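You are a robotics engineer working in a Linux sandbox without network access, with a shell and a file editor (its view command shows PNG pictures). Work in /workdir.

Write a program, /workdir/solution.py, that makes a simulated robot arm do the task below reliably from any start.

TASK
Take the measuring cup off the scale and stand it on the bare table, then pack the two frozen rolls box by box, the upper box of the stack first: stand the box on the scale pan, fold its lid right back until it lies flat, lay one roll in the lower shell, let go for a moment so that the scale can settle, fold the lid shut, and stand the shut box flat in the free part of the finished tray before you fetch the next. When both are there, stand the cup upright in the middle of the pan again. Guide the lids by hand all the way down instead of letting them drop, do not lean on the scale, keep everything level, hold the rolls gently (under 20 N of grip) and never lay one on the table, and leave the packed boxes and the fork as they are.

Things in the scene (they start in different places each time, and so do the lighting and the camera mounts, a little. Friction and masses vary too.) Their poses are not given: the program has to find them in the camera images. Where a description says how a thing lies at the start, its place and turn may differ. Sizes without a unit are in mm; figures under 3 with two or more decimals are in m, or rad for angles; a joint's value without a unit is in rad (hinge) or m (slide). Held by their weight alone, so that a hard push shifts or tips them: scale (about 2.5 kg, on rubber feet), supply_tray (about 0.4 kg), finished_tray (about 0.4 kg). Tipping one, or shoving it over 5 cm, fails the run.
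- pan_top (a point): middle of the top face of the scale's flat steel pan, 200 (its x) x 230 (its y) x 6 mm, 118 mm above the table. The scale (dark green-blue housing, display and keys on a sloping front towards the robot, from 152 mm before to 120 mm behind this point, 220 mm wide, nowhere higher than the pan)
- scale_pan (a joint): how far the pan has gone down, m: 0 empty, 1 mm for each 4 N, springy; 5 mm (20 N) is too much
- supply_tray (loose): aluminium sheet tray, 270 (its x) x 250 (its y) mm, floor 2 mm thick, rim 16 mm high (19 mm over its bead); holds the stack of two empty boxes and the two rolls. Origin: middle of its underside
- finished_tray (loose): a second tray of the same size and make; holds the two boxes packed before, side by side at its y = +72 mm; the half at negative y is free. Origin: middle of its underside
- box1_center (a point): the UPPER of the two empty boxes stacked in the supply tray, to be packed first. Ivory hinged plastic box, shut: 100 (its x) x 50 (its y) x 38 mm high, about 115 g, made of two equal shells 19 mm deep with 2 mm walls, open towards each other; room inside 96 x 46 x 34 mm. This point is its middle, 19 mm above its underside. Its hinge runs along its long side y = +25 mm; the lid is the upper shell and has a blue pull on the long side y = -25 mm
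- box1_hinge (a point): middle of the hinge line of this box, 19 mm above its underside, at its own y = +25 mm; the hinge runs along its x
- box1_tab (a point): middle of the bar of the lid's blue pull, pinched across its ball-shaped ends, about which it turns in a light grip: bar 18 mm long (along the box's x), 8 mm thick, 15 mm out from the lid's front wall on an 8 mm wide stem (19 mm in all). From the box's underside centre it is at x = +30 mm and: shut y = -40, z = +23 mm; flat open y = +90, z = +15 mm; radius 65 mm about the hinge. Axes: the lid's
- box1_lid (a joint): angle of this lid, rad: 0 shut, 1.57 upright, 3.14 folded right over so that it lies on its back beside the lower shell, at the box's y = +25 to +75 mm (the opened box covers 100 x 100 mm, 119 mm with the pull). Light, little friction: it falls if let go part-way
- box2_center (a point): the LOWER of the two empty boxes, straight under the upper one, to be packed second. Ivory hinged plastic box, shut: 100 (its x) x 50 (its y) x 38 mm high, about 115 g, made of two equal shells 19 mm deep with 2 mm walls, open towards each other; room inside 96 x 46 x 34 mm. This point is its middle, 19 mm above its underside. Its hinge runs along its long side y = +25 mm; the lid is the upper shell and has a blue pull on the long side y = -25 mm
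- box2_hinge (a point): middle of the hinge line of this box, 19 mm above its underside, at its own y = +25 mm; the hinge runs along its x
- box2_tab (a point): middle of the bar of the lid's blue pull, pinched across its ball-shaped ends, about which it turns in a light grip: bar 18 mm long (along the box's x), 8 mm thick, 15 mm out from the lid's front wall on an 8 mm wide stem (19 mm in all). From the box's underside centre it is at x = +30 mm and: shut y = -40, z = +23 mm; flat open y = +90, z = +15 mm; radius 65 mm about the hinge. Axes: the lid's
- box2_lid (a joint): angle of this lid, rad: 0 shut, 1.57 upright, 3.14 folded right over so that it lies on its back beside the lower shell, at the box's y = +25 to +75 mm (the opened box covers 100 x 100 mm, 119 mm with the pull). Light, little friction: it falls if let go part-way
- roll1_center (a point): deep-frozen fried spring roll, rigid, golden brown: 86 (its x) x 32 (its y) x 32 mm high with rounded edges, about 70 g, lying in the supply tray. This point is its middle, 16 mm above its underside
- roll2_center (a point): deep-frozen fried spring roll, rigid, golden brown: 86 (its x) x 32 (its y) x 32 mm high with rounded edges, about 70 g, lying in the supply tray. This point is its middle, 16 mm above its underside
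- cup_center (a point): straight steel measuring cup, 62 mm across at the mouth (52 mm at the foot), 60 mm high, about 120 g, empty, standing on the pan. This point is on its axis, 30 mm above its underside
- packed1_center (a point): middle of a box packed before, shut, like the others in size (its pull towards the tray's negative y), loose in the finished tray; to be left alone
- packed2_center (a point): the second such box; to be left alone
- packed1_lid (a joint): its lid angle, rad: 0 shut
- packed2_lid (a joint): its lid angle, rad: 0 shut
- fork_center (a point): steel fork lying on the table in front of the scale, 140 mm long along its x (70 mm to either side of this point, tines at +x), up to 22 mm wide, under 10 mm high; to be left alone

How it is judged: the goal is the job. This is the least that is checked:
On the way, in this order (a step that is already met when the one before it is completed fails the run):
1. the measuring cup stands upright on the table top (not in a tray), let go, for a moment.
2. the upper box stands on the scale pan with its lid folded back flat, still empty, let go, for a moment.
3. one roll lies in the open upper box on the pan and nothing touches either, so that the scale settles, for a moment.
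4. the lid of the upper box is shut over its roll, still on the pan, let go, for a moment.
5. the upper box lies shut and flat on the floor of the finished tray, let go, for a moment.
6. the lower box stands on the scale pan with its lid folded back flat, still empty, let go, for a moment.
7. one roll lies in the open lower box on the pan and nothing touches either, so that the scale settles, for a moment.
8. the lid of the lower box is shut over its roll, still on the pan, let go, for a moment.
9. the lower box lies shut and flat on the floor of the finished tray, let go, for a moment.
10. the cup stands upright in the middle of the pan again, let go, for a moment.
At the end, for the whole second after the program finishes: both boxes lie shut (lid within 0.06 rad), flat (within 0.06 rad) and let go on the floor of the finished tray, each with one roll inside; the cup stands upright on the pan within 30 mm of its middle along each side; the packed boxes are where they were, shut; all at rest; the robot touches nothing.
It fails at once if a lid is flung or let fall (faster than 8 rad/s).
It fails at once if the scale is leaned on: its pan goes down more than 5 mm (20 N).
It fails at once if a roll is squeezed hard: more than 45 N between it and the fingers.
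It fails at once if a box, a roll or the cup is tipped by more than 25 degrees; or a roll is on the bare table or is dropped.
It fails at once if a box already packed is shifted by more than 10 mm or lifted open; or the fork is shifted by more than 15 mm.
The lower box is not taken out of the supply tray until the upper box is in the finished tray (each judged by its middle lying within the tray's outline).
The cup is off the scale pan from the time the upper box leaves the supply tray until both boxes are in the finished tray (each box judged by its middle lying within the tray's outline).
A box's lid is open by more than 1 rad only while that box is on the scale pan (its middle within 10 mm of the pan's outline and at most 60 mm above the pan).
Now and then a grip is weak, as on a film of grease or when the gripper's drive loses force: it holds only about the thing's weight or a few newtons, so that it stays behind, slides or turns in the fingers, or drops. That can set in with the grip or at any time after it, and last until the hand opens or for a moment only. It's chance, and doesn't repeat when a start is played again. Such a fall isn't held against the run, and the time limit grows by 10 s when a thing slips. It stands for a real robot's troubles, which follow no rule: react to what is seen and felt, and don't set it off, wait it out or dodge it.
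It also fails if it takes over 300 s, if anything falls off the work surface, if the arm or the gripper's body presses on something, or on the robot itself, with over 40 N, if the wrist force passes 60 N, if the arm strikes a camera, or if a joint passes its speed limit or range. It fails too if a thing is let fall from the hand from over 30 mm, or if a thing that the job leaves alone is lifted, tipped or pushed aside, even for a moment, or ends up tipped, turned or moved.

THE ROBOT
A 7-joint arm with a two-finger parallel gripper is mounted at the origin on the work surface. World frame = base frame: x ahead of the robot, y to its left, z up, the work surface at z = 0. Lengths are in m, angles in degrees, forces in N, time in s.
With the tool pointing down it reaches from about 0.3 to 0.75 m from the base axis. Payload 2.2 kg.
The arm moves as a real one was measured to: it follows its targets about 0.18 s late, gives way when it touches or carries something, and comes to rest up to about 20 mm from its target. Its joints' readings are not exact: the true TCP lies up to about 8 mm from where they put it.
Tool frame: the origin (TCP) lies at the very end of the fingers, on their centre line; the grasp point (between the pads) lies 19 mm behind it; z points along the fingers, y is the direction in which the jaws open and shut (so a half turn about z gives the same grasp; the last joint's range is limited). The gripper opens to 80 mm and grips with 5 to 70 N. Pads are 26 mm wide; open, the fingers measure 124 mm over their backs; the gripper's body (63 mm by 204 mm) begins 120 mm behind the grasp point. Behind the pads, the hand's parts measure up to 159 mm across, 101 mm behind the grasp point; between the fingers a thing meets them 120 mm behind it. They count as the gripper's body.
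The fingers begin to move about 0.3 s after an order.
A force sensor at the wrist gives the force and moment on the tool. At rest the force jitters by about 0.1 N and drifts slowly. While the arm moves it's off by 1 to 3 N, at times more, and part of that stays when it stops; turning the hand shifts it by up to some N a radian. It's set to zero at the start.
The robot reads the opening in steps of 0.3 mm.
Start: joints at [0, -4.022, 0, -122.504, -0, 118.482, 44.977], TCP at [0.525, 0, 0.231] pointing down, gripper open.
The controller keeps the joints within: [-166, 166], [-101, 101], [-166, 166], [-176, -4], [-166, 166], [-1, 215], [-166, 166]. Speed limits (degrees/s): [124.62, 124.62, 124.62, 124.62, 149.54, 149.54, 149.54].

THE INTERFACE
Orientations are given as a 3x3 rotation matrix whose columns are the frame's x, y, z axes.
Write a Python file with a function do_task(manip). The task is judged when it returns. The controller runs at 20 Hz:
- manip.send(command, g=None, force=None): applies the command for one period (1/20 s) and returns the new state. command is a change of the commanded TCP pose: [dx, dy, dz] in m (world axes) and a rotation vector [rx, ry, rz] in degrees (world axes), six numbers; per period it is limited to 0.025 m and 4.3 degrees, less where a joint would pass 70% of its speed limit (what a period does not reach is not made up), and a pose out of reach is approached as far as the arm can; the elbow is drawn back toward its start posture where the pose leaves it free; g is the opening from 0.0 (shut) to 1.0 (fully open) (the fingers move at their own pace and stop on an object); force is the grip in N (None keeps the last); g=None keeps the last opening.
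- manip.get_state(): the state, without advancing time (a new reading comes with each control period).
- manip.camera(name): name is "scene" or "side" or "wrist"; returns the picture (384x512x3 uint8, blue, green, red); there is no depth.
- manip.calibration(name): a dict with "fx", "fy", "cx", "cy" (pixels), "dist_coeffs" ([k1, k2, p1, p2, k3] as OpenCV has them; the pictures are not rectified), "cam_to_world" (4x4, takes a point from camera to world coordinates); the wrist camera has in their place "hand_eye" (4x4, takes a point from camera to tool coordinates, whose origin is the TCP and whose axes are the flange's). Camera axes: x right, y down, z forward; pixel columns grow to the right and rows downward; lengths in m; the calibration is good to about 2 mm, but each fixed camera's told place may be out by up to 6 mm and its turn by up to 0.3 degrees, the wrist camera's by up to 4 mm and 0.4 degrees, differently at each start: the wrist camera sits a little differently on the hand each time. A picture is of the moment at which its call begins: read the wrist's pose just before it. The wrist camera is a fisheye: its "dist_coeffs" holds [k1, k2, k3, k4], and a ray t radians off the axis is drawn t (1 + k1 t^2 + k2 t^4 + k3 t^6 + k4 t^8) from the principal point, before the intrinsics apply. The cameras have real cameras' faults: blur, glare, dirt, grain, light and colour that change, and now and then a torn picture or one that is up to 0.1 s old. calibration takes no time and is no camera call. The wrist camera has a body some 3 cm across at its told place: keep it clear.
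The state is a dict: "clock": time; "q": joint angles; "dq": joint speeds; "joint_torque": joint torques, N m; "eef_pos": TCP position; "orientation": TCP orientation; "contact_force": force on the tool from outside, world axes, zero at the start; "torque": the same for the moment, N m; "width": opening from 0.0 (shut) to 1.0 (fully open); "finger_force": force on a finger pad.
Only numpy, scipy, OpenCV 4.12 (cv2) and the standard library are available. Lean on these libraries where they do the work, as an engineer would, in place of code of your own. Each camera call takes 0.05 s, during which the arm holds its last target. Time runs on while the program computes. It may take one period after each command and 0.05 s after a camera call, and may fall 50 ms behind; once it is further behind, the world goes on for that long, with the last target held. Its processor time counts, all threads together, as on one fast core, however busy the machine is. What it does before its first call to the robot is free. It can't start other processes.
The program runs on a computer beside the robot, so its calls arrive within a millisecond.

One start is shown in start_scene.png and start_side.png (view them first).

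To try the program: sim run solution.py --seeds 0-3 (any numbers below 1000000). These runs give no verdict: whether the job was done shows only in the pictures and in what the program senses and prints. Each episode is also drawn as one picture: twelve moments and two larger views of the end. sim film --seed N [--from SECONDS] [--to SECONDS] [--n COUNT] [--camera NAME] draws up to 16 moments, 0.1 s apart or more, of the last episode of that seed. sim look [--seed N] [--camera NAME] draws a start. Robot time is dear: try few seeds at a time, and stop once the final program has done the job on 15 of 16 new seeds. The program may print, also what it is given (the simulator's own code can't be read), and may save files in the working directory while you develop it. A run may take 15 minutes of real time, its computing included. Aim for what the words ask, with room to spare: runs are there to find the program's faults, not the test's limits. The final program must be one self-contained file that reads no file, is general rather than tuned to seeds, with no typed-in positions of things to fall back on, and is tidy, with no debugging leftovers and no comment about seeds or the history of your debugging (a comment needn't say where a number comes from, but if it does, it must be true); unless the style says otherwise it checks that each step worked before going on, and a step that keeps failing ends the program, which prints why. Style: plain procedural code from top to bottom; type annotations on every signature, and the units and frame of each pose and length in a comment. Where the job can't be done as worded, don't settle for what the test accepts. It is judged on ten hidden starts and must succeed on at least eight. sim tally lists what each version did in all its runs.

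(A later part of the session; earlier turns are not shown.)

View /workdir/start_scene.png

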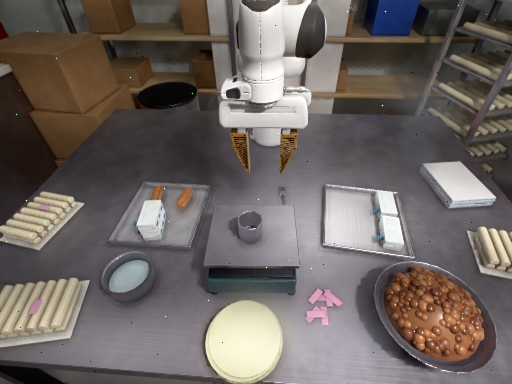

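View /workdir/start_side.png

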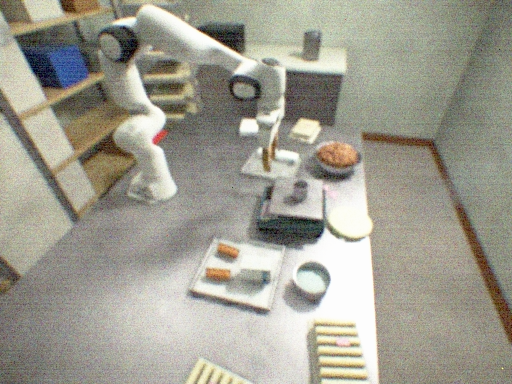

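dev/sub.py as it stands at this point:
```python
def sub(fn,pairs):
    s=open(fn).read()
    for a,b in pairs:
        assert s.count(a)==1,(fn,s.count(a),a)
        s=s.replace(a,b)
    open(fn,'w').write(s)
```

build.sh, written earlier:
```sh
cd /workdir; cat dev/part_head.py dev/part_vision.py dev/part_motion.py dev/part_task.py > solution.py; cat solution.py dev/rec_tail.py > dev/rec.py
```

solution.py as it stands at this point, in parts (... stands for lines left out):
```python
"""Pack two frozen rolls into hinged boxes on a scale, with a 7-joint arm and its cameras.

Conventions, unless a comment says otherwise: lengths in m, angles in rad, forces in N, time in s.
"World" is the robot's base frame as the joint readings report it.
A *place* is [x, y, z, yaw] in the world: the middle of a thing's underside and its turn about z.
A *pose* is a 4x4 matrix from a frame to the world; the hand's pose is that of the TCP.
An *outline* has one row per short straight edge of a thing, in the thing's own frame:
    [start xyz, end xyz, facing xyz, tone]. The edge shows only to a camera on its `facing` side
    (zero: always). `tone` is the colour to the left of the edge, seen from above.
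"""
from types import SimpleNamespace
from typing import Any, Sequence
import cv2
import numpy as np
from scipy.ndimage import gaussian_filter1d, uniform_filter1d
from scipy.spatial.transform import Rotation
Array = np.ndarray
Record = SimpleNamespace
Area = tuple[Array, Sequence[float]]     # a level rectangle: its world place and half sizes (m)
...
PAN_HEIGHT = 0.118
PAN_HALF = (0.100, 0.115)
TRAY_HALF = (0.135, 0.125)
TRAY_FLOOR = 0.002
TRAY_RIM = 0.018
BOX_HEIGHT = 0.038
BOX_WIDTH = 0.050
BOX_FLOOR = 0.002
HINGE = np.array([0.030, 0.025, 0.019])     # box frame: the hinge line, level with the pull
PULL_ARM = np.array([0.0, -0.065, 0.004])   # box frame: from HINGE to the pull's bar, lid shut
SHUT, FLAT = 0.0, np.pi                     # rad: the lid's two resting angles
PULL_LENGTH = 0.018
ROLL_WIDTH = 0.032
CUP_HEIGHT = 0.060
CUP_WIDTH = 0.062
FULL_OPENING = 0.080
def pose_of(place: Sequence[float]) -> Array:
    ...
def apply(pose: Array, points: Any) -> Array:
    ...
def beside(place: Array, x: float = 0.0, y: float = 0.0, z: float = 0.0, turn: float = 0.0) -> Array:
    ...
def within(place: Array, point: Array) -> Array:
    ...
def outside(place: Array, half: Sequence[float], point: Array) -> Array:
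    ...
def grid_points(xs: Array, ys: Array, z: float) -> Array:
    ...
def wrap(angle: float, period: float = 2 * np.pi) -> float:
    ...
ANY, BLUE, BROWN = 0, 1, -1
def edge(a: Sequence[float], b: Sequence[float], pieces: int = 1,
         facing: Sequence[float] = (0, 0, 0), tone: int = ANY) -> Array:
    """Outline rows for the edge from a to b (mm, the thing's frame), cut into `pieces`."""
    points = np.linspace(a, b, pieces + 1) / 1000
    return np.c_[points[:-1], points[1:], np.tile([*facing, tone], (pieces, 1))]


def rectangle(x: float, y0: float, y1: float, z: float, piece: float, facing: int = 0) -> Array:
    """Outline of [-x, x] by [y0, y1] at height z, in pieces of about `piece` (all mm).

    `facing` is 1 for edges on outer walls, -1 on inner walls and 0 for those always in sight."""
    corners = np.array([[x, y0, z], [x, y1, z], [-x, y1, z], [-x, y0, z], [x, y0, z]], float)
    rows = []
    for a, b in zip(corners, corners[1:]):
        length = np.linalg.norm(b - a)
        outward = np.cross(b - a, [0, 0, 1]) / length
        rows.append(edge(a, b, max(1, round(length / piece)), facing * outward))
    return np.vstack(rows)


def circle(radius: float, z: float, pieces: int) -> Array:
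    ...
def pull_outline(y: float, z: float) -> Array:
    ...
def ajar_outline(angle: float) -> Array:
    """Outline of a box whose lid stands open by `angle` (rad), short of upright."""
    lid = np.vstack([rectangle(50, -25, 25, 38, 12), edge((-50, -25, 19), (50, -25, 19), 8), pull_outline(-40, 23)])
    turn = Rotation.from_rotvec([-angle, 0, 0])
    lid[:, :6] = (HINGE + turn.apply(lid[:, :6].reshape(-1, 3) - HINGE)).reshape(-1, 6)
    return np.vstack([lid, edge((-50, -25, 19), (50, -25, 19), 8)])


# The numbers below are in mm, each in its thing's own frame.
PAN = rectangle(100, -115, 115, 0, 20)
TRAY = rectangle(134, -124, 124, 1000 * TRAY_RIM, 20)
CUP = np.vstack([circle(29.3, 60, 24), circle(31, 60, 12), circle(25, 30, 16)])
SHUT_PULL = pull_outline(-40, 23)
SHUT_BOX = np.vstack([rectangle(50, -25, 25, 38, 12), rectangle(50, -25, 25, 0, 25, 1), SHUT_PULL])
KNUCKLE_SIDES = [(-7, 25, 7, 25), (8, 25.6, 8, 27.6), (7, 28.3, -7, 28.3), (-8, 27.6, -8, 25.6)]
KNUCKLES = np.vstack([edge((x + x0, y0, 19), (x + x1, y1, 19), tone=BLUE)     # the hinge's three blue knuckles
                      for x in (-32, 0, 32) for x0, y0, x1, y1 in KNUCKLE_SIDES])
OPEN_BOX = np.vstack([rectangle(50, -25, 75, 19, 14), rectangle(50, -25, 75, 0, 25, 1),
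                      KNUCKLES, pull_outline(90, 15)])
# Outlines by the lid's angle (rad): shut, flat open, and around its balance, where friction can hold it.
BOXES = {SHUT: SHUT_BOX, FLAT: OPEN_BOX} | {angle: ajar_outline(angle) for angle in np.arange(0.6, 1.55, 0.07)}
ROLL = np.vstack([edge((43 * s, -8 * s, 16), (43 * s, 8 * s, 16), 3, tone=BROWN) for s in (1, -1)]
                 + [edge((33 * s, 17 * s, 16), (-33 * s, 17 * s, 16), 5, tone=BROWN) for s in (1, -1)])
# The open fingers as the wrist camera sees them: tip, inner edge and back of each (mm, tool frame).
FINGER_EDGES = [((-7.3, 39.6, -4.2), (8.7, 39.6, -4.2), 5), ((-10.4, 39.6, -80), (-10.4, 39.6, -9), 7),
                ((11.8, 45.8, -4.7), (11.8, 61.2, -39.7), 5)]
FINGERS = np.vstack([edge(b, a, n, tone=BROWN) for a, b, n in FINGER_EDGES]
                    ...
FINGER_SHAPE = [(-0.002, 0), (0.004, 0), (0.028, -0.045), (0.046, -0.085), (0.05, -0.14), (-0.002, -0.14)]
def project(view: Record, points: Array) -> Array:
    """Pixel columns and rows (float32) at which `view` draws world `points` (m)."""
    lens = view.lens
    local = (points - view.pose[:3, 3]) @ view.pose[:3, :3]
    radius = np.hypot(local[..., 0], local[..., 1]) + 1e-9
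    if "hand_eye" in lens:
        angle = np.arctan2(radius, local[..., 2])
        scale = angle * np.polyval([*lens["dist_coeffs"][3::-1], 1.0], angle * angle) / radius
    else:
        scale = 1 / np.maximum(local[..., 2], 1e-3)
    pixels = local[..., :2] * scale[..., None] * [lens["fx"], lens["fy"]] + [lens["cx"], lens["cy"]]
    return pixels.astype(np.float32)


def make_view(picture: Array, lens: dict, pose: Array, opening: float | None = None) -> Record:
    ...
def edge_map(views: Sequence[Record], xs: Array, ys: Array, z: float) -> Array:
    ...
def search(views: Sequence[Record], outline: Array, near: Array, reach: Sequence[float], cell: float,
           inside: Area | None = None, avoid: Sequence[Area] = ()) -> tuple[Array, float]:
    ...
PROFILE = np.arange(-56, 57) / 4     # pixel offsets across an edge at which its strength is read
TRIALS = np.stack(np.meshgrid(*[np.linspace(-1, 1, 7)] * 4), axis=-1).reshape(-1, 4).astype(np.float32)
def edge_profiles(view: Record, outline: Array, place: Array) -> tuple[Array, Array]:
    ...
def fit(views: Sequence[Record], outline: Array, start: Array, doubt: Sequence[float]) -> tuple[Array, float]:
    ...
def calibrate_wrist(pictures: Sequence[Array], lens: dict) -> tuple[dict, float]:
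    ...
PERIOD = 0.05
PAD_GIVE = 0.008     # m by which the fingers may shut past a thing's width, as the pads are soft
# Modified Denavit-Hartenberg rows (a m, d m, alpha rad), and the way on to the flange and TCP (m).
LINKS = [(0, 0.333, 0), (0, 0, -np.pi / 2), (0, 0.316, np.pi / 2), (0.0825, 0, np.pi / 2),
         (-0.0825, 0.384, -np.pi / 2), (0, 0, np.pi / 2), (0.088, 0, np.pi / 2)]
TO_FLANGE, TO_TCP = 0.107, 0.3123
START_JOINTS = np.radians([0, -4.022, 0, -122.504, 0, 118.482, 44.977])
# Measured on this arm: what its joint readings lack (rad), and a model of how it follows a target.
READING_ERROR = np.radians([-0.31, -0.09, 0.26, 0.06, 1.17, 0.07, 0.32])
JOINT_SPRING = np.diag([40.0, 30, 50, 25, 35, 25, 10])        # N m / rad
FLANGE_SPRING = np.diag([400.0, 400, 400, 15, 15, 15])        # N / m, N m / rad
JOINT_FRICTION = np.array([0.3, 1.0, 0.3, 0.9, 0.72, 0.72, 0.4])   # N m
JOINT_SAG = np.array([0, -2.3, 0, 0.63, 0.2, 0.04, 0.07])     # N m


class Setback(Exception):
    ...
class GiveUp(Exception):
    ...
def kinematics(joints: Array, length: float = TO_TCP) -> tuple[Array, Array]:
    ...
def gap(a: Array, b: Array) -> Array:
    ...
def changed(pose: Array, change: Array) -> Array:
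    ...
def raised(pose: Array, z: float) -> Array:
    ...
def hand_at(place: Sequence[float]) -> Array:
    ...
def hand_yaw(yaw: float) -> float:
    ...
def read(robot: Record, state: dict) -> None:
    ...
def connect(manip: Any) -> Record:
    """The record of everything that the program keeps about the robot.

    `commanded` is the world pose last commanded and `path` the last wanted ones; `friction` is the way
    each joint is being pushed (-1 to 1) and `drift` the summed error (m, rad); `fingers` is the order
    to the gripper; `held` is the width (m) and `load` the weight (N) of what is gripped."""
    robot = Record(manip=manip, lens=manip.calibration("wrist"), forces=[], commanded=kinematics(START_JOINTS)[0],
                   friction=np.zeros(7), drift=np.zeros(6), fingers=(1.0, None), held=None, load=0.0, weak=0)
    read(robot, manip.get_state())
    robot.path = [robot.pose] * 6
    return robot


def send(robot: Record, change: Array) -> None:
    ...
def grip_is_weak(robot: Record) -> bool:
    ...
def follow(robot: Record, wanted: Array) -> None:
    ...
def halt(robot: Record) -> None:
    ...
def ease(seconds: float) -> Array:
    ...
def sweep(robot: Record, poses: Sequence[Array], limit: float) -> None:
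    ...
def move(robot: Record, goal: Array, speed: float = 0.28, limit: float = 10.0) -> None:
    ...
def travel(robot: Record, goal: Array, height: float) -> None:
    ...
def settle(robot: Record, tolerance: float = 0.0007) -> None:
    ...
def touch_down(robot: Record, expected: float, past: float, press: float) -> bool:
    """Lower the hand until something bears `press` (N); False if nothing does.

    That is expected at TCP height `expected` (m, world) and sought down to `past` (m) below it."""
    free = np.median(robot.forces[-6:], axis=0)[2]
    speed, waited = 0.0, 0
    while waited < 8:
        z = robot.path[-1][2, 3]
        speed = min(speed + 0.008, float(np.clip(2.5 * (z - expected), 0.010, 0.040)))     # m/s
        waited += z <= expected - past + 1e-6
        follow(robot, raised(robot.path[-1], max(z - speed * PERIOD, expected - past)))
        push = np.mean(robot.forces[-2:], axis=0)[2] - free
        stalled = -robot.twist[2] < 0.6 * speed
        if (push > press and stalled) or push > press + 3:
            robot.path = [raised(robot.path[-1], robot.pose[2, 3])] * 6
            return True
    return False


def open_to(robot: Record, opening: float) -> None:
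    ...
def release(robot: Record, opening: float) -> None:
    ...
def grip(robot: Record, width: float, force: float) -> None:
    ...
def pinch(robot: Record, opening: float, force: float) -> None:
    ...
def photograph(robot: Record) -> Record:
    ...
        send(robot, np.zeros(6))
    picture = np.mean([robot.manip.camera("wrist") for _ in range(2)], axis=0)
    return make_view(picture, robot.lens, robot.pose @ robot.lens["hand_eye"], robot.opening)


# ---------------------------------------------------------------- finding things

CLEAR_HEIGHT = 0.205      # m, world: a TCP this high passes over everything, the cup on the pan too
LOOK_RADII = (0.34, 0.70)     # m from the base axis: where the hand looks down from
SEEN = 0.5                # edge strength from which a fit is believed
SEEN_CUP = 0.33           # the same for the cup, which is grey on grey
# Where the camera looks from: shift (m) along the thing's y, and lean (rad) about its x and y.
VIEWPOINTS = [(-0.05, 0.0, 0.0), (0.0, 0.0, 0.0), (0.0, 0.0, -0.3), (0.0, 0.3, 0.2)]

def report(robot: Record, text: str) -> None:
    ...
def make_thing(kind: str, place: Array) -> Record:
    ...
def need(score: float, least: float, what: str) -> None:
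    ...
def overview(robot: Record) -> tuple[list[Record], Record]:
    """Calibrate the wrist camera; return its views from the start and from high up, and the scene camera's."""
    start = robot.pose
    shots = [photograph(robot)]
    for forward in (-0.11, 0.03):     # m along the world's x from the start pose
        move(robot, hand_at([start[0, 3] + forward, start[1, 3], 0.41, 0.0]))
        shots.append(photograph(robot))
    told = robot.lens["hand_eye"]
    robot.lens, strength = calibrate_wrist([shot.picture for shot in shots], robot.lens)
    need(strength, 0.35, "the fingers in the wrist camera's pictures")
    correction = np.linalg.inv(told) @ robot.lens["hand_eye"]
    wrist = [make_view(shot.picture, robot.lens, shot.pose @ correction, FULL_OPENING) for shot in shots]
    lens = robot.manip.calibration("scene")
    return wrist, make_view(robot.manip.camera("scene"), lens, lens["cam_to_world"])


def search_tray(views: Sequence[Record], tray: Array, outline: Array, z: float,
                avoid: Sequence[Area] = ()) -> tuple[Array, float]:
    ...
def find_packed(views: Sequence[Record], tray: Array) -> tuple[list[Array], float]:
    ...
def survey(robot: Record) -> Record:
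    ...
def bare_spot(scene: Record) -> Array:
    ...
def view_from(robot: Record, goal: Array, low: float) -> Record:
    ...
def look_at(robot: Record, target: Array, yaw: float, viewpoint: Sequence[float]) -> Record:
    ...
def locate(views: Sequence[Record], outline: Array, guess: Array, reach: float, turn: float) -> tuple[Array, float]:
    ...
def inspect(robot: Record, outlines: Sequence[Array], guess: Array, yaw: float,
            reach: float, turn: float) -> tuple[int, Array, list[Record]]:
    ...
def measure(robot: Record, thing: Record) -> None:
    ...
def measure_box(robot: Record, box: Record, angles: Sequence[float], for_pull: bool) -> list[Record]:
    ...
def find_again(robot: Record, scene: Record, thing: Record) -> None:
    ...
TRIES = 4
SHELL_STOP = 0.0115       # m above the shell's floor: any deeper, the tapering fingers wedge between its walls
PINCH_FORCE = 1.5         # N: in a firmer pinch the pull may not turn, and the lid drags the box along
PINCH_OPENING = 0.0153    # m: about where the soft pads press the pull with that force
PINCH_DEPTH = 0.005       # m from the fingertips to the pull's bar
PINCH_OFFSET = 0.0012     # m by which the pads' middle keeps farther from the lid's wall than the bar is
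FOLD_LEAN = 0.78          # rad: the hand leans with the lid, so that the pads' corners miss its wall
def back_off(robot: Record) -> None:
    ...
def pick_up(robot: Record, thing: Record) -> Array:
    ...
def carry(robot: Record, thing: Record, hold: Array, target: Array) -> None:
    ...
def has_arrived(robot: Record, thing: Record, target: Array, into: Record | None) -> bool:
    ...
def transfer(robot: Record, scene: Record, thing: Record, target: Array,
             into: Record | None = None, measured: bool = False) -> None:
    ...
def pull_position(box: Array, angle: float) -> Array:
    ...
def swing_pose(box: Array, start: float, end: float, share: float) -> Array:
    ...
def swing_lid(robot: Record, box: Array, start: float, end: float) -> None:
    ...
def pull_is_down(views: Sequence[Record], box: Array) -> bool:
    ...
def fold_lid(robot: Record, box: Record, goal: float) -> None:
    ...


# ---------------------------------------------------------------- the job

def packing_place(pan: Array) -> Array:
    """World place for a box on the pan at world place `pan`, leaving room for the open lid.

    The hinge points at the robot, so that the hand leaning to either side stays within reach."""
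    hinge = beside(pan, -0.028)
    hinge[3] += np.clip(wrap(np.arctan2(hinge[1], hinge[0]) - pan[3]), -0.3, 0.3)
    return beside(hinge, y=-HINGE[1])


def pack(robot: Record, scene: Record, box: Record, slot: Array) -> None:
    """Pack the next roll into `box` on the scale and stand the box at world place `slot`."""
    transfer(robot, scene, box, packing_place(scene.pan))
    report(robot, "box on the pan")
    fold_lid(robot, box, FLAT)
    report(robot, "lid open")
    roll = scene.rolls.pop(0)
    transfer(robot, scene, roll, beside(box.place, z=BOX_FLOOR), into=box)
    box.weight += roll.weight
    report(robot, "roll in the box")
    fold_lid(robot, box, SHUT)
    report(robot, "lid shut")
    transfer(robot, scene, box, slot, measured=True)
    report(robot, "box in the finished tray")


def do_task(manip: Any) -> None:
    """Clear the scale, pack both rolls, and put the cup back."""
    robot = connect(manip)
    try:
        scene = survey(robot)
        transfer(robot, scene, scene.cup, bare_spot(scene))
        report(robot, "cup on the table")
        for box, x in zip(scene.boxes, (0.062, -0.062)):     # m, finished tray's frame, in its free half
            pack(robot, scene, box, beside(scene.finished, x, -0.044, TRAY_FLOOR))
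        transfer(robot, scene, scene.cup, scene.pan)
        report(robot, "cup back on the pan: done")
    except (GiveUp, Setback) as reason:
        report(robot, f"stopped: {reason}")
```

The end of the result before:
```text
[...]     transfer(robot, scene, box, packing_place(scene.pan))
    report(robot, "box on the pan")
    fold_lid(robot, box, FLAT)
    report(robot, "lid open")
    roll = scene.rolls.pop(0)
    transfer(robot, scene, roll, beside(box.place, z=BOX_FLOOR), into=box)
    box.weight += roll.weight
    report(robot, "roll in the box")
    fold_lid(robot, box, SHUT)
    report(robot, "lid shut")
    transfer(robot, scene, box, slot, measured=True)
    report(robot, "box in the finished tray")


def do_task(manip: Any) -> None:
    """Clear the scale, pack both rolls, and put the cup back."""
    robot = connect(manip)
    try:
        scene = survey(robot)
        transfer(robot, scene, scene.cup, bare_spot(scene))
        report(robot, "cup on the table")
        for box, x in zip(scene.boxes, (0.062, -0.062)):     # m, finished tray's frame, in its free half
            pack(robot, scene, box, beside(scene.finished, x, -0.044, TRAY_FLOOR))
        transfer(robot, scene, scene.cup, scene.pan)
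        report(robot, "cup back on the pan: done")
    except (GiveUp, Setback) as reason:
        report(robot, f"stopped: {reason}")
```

```bash
cd /workdir; PYTHONPATH=dev python3 - <<'E'
from sub import sub
sub('dev/part_motion.py',[
('''        stalled = -robot.twist[2] < 0.6 * speed
        if (push > press and stalled) or push > press + 3:
''','''        stalled = -robot.twist[2] < 0.6 * speed
        early = robot.pose[2, 3] > expected + 0.004     # then it takes more than the sensor's errors can give
        if (stalled and push > press + (2.0 if early else 0.0)) or push > press + 4.0:
'''),
("# Measured on this arm: what its joint readings lack (rad), and a model of how it follows a target.\nREADING_ERROR = np.radians([-0.31, -0.09, 0.26, 0.06, 1.17, 0.07, 0.32])\n","# What this arm's joint readings lack (rad), from a calibration with the wrist camera.\nREADING_ERROR = np.radians([-0.31, -0.09, 0.26, 0.06, 1.17, 0.07, 0.32])\n# A model of how the arm follows its target: springs, dry friction and uncompensated weight.\n"),
("`load` the weight (N) of what is gripped.","`load` the weight (N) of what is gripped, and\n    `weak` counts the periods for which its grip has been weak."),
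])
sub('dev/part_head.py',[('"World" is the robot\'s base frame as the joint readings report it.','"World" is the robot\'s base frame: x ahead, y to its left, z up from the table.')])
sub('dev/part_vision.py',[("piece: float, facing: int = 0)","piece: float, on_walls: bool = False)"),
("`facing` is 1 for edges on outer walls, -1 on inner walls and 0 for those always in sight.","Edges `on_walls` show only to a camera that faces their wall."),("facing * outward","on_walls * outward"),
("25, 0, 25, 1), SHUT","25, 0, 25, True), SHUT"),("75, 0, 25, 1),","75, 0, 25, True),"),
("    else:\n        scale = 1 /","    else:     # a fixed camera, whose picture has been rectified\n        scale = 1 /")])
sub('dev/part_task.py',[('''    return wrist, make_view(robot.manip.camera("scene"), lens, lens["cam_to_world"])''','''    matrix = np.array([[lens["fx"], 0, lens["cx"]], [0, lens["fy"], lens["cy"]], [0, 0, 1]])
    picture = cv2.undistort(robot.manip.camera("scene"), matrix, np.asarray(lens["dist_coeffs"]))
    return wrist, make_view(picture, lens, lens["cam_to_world"])'''),
("The hinge points at the robot","The hinge line points at the robot")])
E
sh dev/build.sh; awk 'length>120{print "long: "FNR}' solution.py; sim run solution.py --seeds 1000-1003 | tee dev/acc1.txt | grep -v -e 'cup on the' -e 'box on the pan' -e 'lid open' -e 'roll in the' -e 'lid shut' -e 'box in the fin' -e printed
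```

```text
seed 1000: ran (204.08 s, 0.88 s of it while the program computed)
  peaks (forces smoothed over 0.04 s; joint_speed as a share of its limit): {'wrist_N': 3.33, 'joint_speed': 0.46}
     131.9 s  moving the roll: it slipped out of the fingers
     202.7 s  cup back on the pan: done
seed 1001: ran (190.47 s, 0.92 s of it while the program computed)
  peaks (forces smoothed over 0.04 s; joint_speed as a share of its limit): {'wrist_N': 3.13, 'joint_speed': 0.48}
     189.1 s  cup back on the pan: done
seed 1002: ran (190.22 s, 0.88 s of it while the program computed)
  peaks (forces smoothed over 0.04 s; joint_speed as a share of its limit): {'wrist_N': 3.12, 'joint_speed': 0.46}
     188.8 s  cup back on the pan: done
seed 1003: ran (186.56 s, 0.91 s of it while the program computed)
  peaks (forces smoothed over 0.04 s; joint_speed as a share of its limit): {'wrist_N': 3.14, 'joint_speed': 0.48}
     185.2 s  cup back on the pan: done
seed 1000 drawn, picture: /workdir/pics/film_27_1000.png
seed 1001 drawn, picture: /workdir/pics/film_27_1001.png
seed 1002 drawn, picture: /workdir/pics/film_27_1002.png
seed 1003 drawn, picture: /workdir/pics/film_27_1003.png
4 run
```

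```bash
cd /workdir; ls pics | tail; cat dev/acc1.txt | tail -60; sim tally | tail -30
```

View /workdir/pics/film_27_1000.png

```text
look_8.png
look_9.png
part_0_0.png
part_1_22.png
part_2_22.png
part_3_22.png
part_4_22.png
part_5_22.png
part_6_22.png
part_7_1.png
      66.7 s  roll in the box
      80.9 s  lid shut
      93.2 s  box in the finished tray
     110.9 s  box on the pan
     124.3 s  lid open
     131.9 s  moving the roll: it slipped out of the fingers
     158.3 s  roll in the box
     172.9 s  lid shut
     184.9 s  box in the finished tray
     202.7 s  cup back on the pan: done
seed 1001: ran (190.47 s, 0.92 s of it while the program computed)
  peaks (forces smoothed over 0.04 s; joint_speed as a share of its limit): {'wrist_N': 3.13, 'joint_speed': 0.48}
  printed:
      19.9 s  cup on the table
      36.6 s  box on the pan
      50.3 s  lid open
      66.9 s  roll in the box
      82.1 s  lid shut
      93.8 s  box in the finished tray
     112.5 s  box on the pan
     126.5 s  lid open
     142.6 s  roll in the box
     158.0 s  lid shut
     169.8 s  box in the finished tray
     189.1 s  cup back on the pan: done
seed 1002: ran (190.22 s, 0.88 s of it while the program computed)
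  peaks (forces smoothed over 0.04 s; joint_speed as a share of its limit): {'wrist_N': 3.12, 'joint_speed': 0.46}
  printed:
      19.6 s  cup on the table
      36.6 s  box on the pan
      50.4 s  lid open
      68.8 s  roll in the box
      83.1 s  lid shut
      94.4 s  box in the finished tray
     114.4 s  box on the pan
     127.9 s  lid open
     146.2 s  roll in the box
     160.4 s  lid shut
     172.4 s  box in the finished tray
     188.8 s  cup back on the pan: done
seed 1003: ran (186.56 s, 0.91 s of it while the program computed)
  peaks (forces smoothed over 0.04 s; joint_speed as a share of its limit): {'wrist_N': 3.14, 'joint_speed': 0.48}
  printed:
      19.9 s  cup on the table
      36.4 s  box on the pan
      50.1 s  lid open
      65.9 s  roll in the box
      80.1 s  lid shut
      91.7 s  box in the finished tray
     109.7 s  box on the pan
     123.5 s  lid open
     139.8 s  roll in the box
     153.9 s  lid shut
     166.0 s  box in the finished tray
     185.2 s  cup back on the pan: done
seed 1000 drawn, picture: /workdir/pics/film_27_1000.png
seed 1001 drawn, picture: /workdir/pics/film_27_1001.png
seed 1002 drawn, picture: /workdir/pics/film_27_1002.png
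seed 1003 drawn, picture: /workdir/pics/film_27_1003.png
4 run
versions 1-2: 2 runs
version 3, dev/p2.py: 8 runs, on seeds 1-2,5,8,11,20,22,29; peak wrist force 1 N, highest fall 0 mm, largest shift of a thing to be left alone 0 mm
version 4, dev/p3.py: 2 runs, on seeds 1,20; peak wrist force 7 N, highest fall 0 mm, largest shift of a thing to be left alone 0 mm
version 5, dev/rec.py: 1 runs, on seeds 20; peak wrist force 2 N, highest fall 0 mm, largest shift of a thing to be left alone 0 mm
version 6, dev/rec.py: 1 runs, on seeds 20; peak wrist force 3 N, highest fall 2 mm, largest shift of a thing to be left alone 0 mm
version 7, dev/rec.py: 3 runs, on seeds 0,8,11; peak wrist force 3 N, highest fall 2 mm, largest shift of a thing to be left alone 0 mm
version 8, dev/rec.py: 1 runs, on seeds 22; peak wrist force 10 N, highest fall 48 mm, largest shift of a thing to be left alone 0 mm
version 9, dev/p4.py: 1 runs, on seeds 22; peak wrist force 1 N, highest fall 0 mm, largest shift of a thing to be left alone 0 mm
version 10, dev/rec.py: 1 runs, on seeds 22; peak wrist force 3 N, highest fall 2 mm, largest shift of a thing to be left alone 0 mm
version 11, dev/fault.py: 1 runs, on seeds 1; peak wrist force 7 N, highest fall 80 mm, largest shift of a thing to be left alone 0 mm
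version 12, dev/fault.py: 1 runs, on seeds 1; peak wrist force 19 N, highest fall 104 mm, largest shift of a thing to be left alone 0 mm
version 13, dev/fault.py: 1 runs, on seeds 5; peak wrist force 3 N, highest fall 15 mm, largest shift of a thing to be left alone 0 mm
version 14, solution.py as it stands: 4 runs, on seeds 1000-1003; peak wrist force 3 N, highest fall 2 mm, largest shift of a thing to be left alone 0 mm
```

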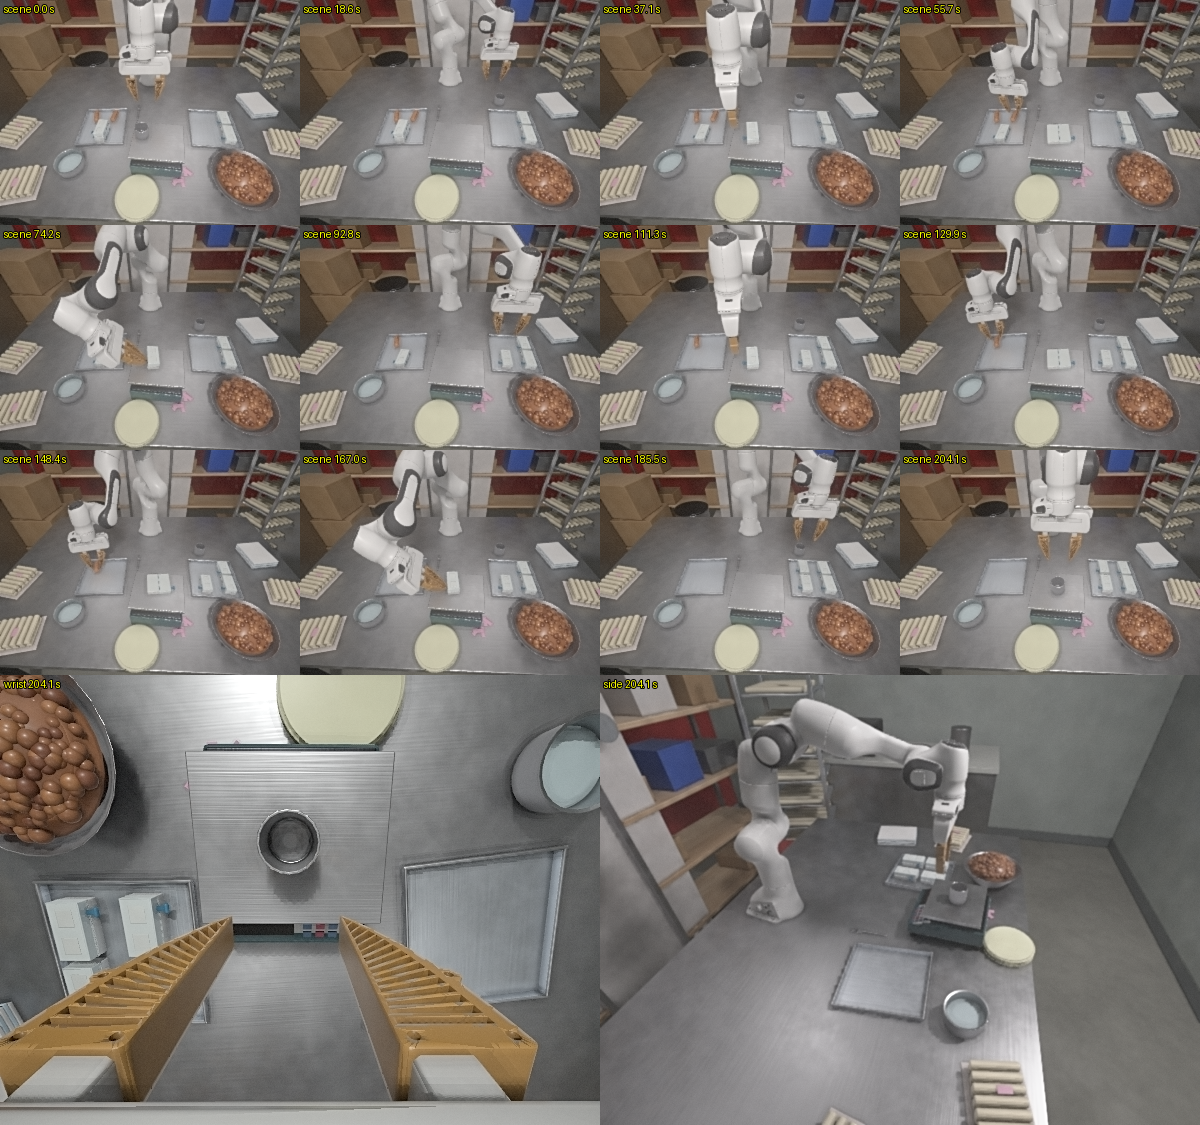

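View /workdir/pics/film_27_1001.png

View /workdir/pics/film_27_1002.png

View /workdir/pics/film_27_1003.png

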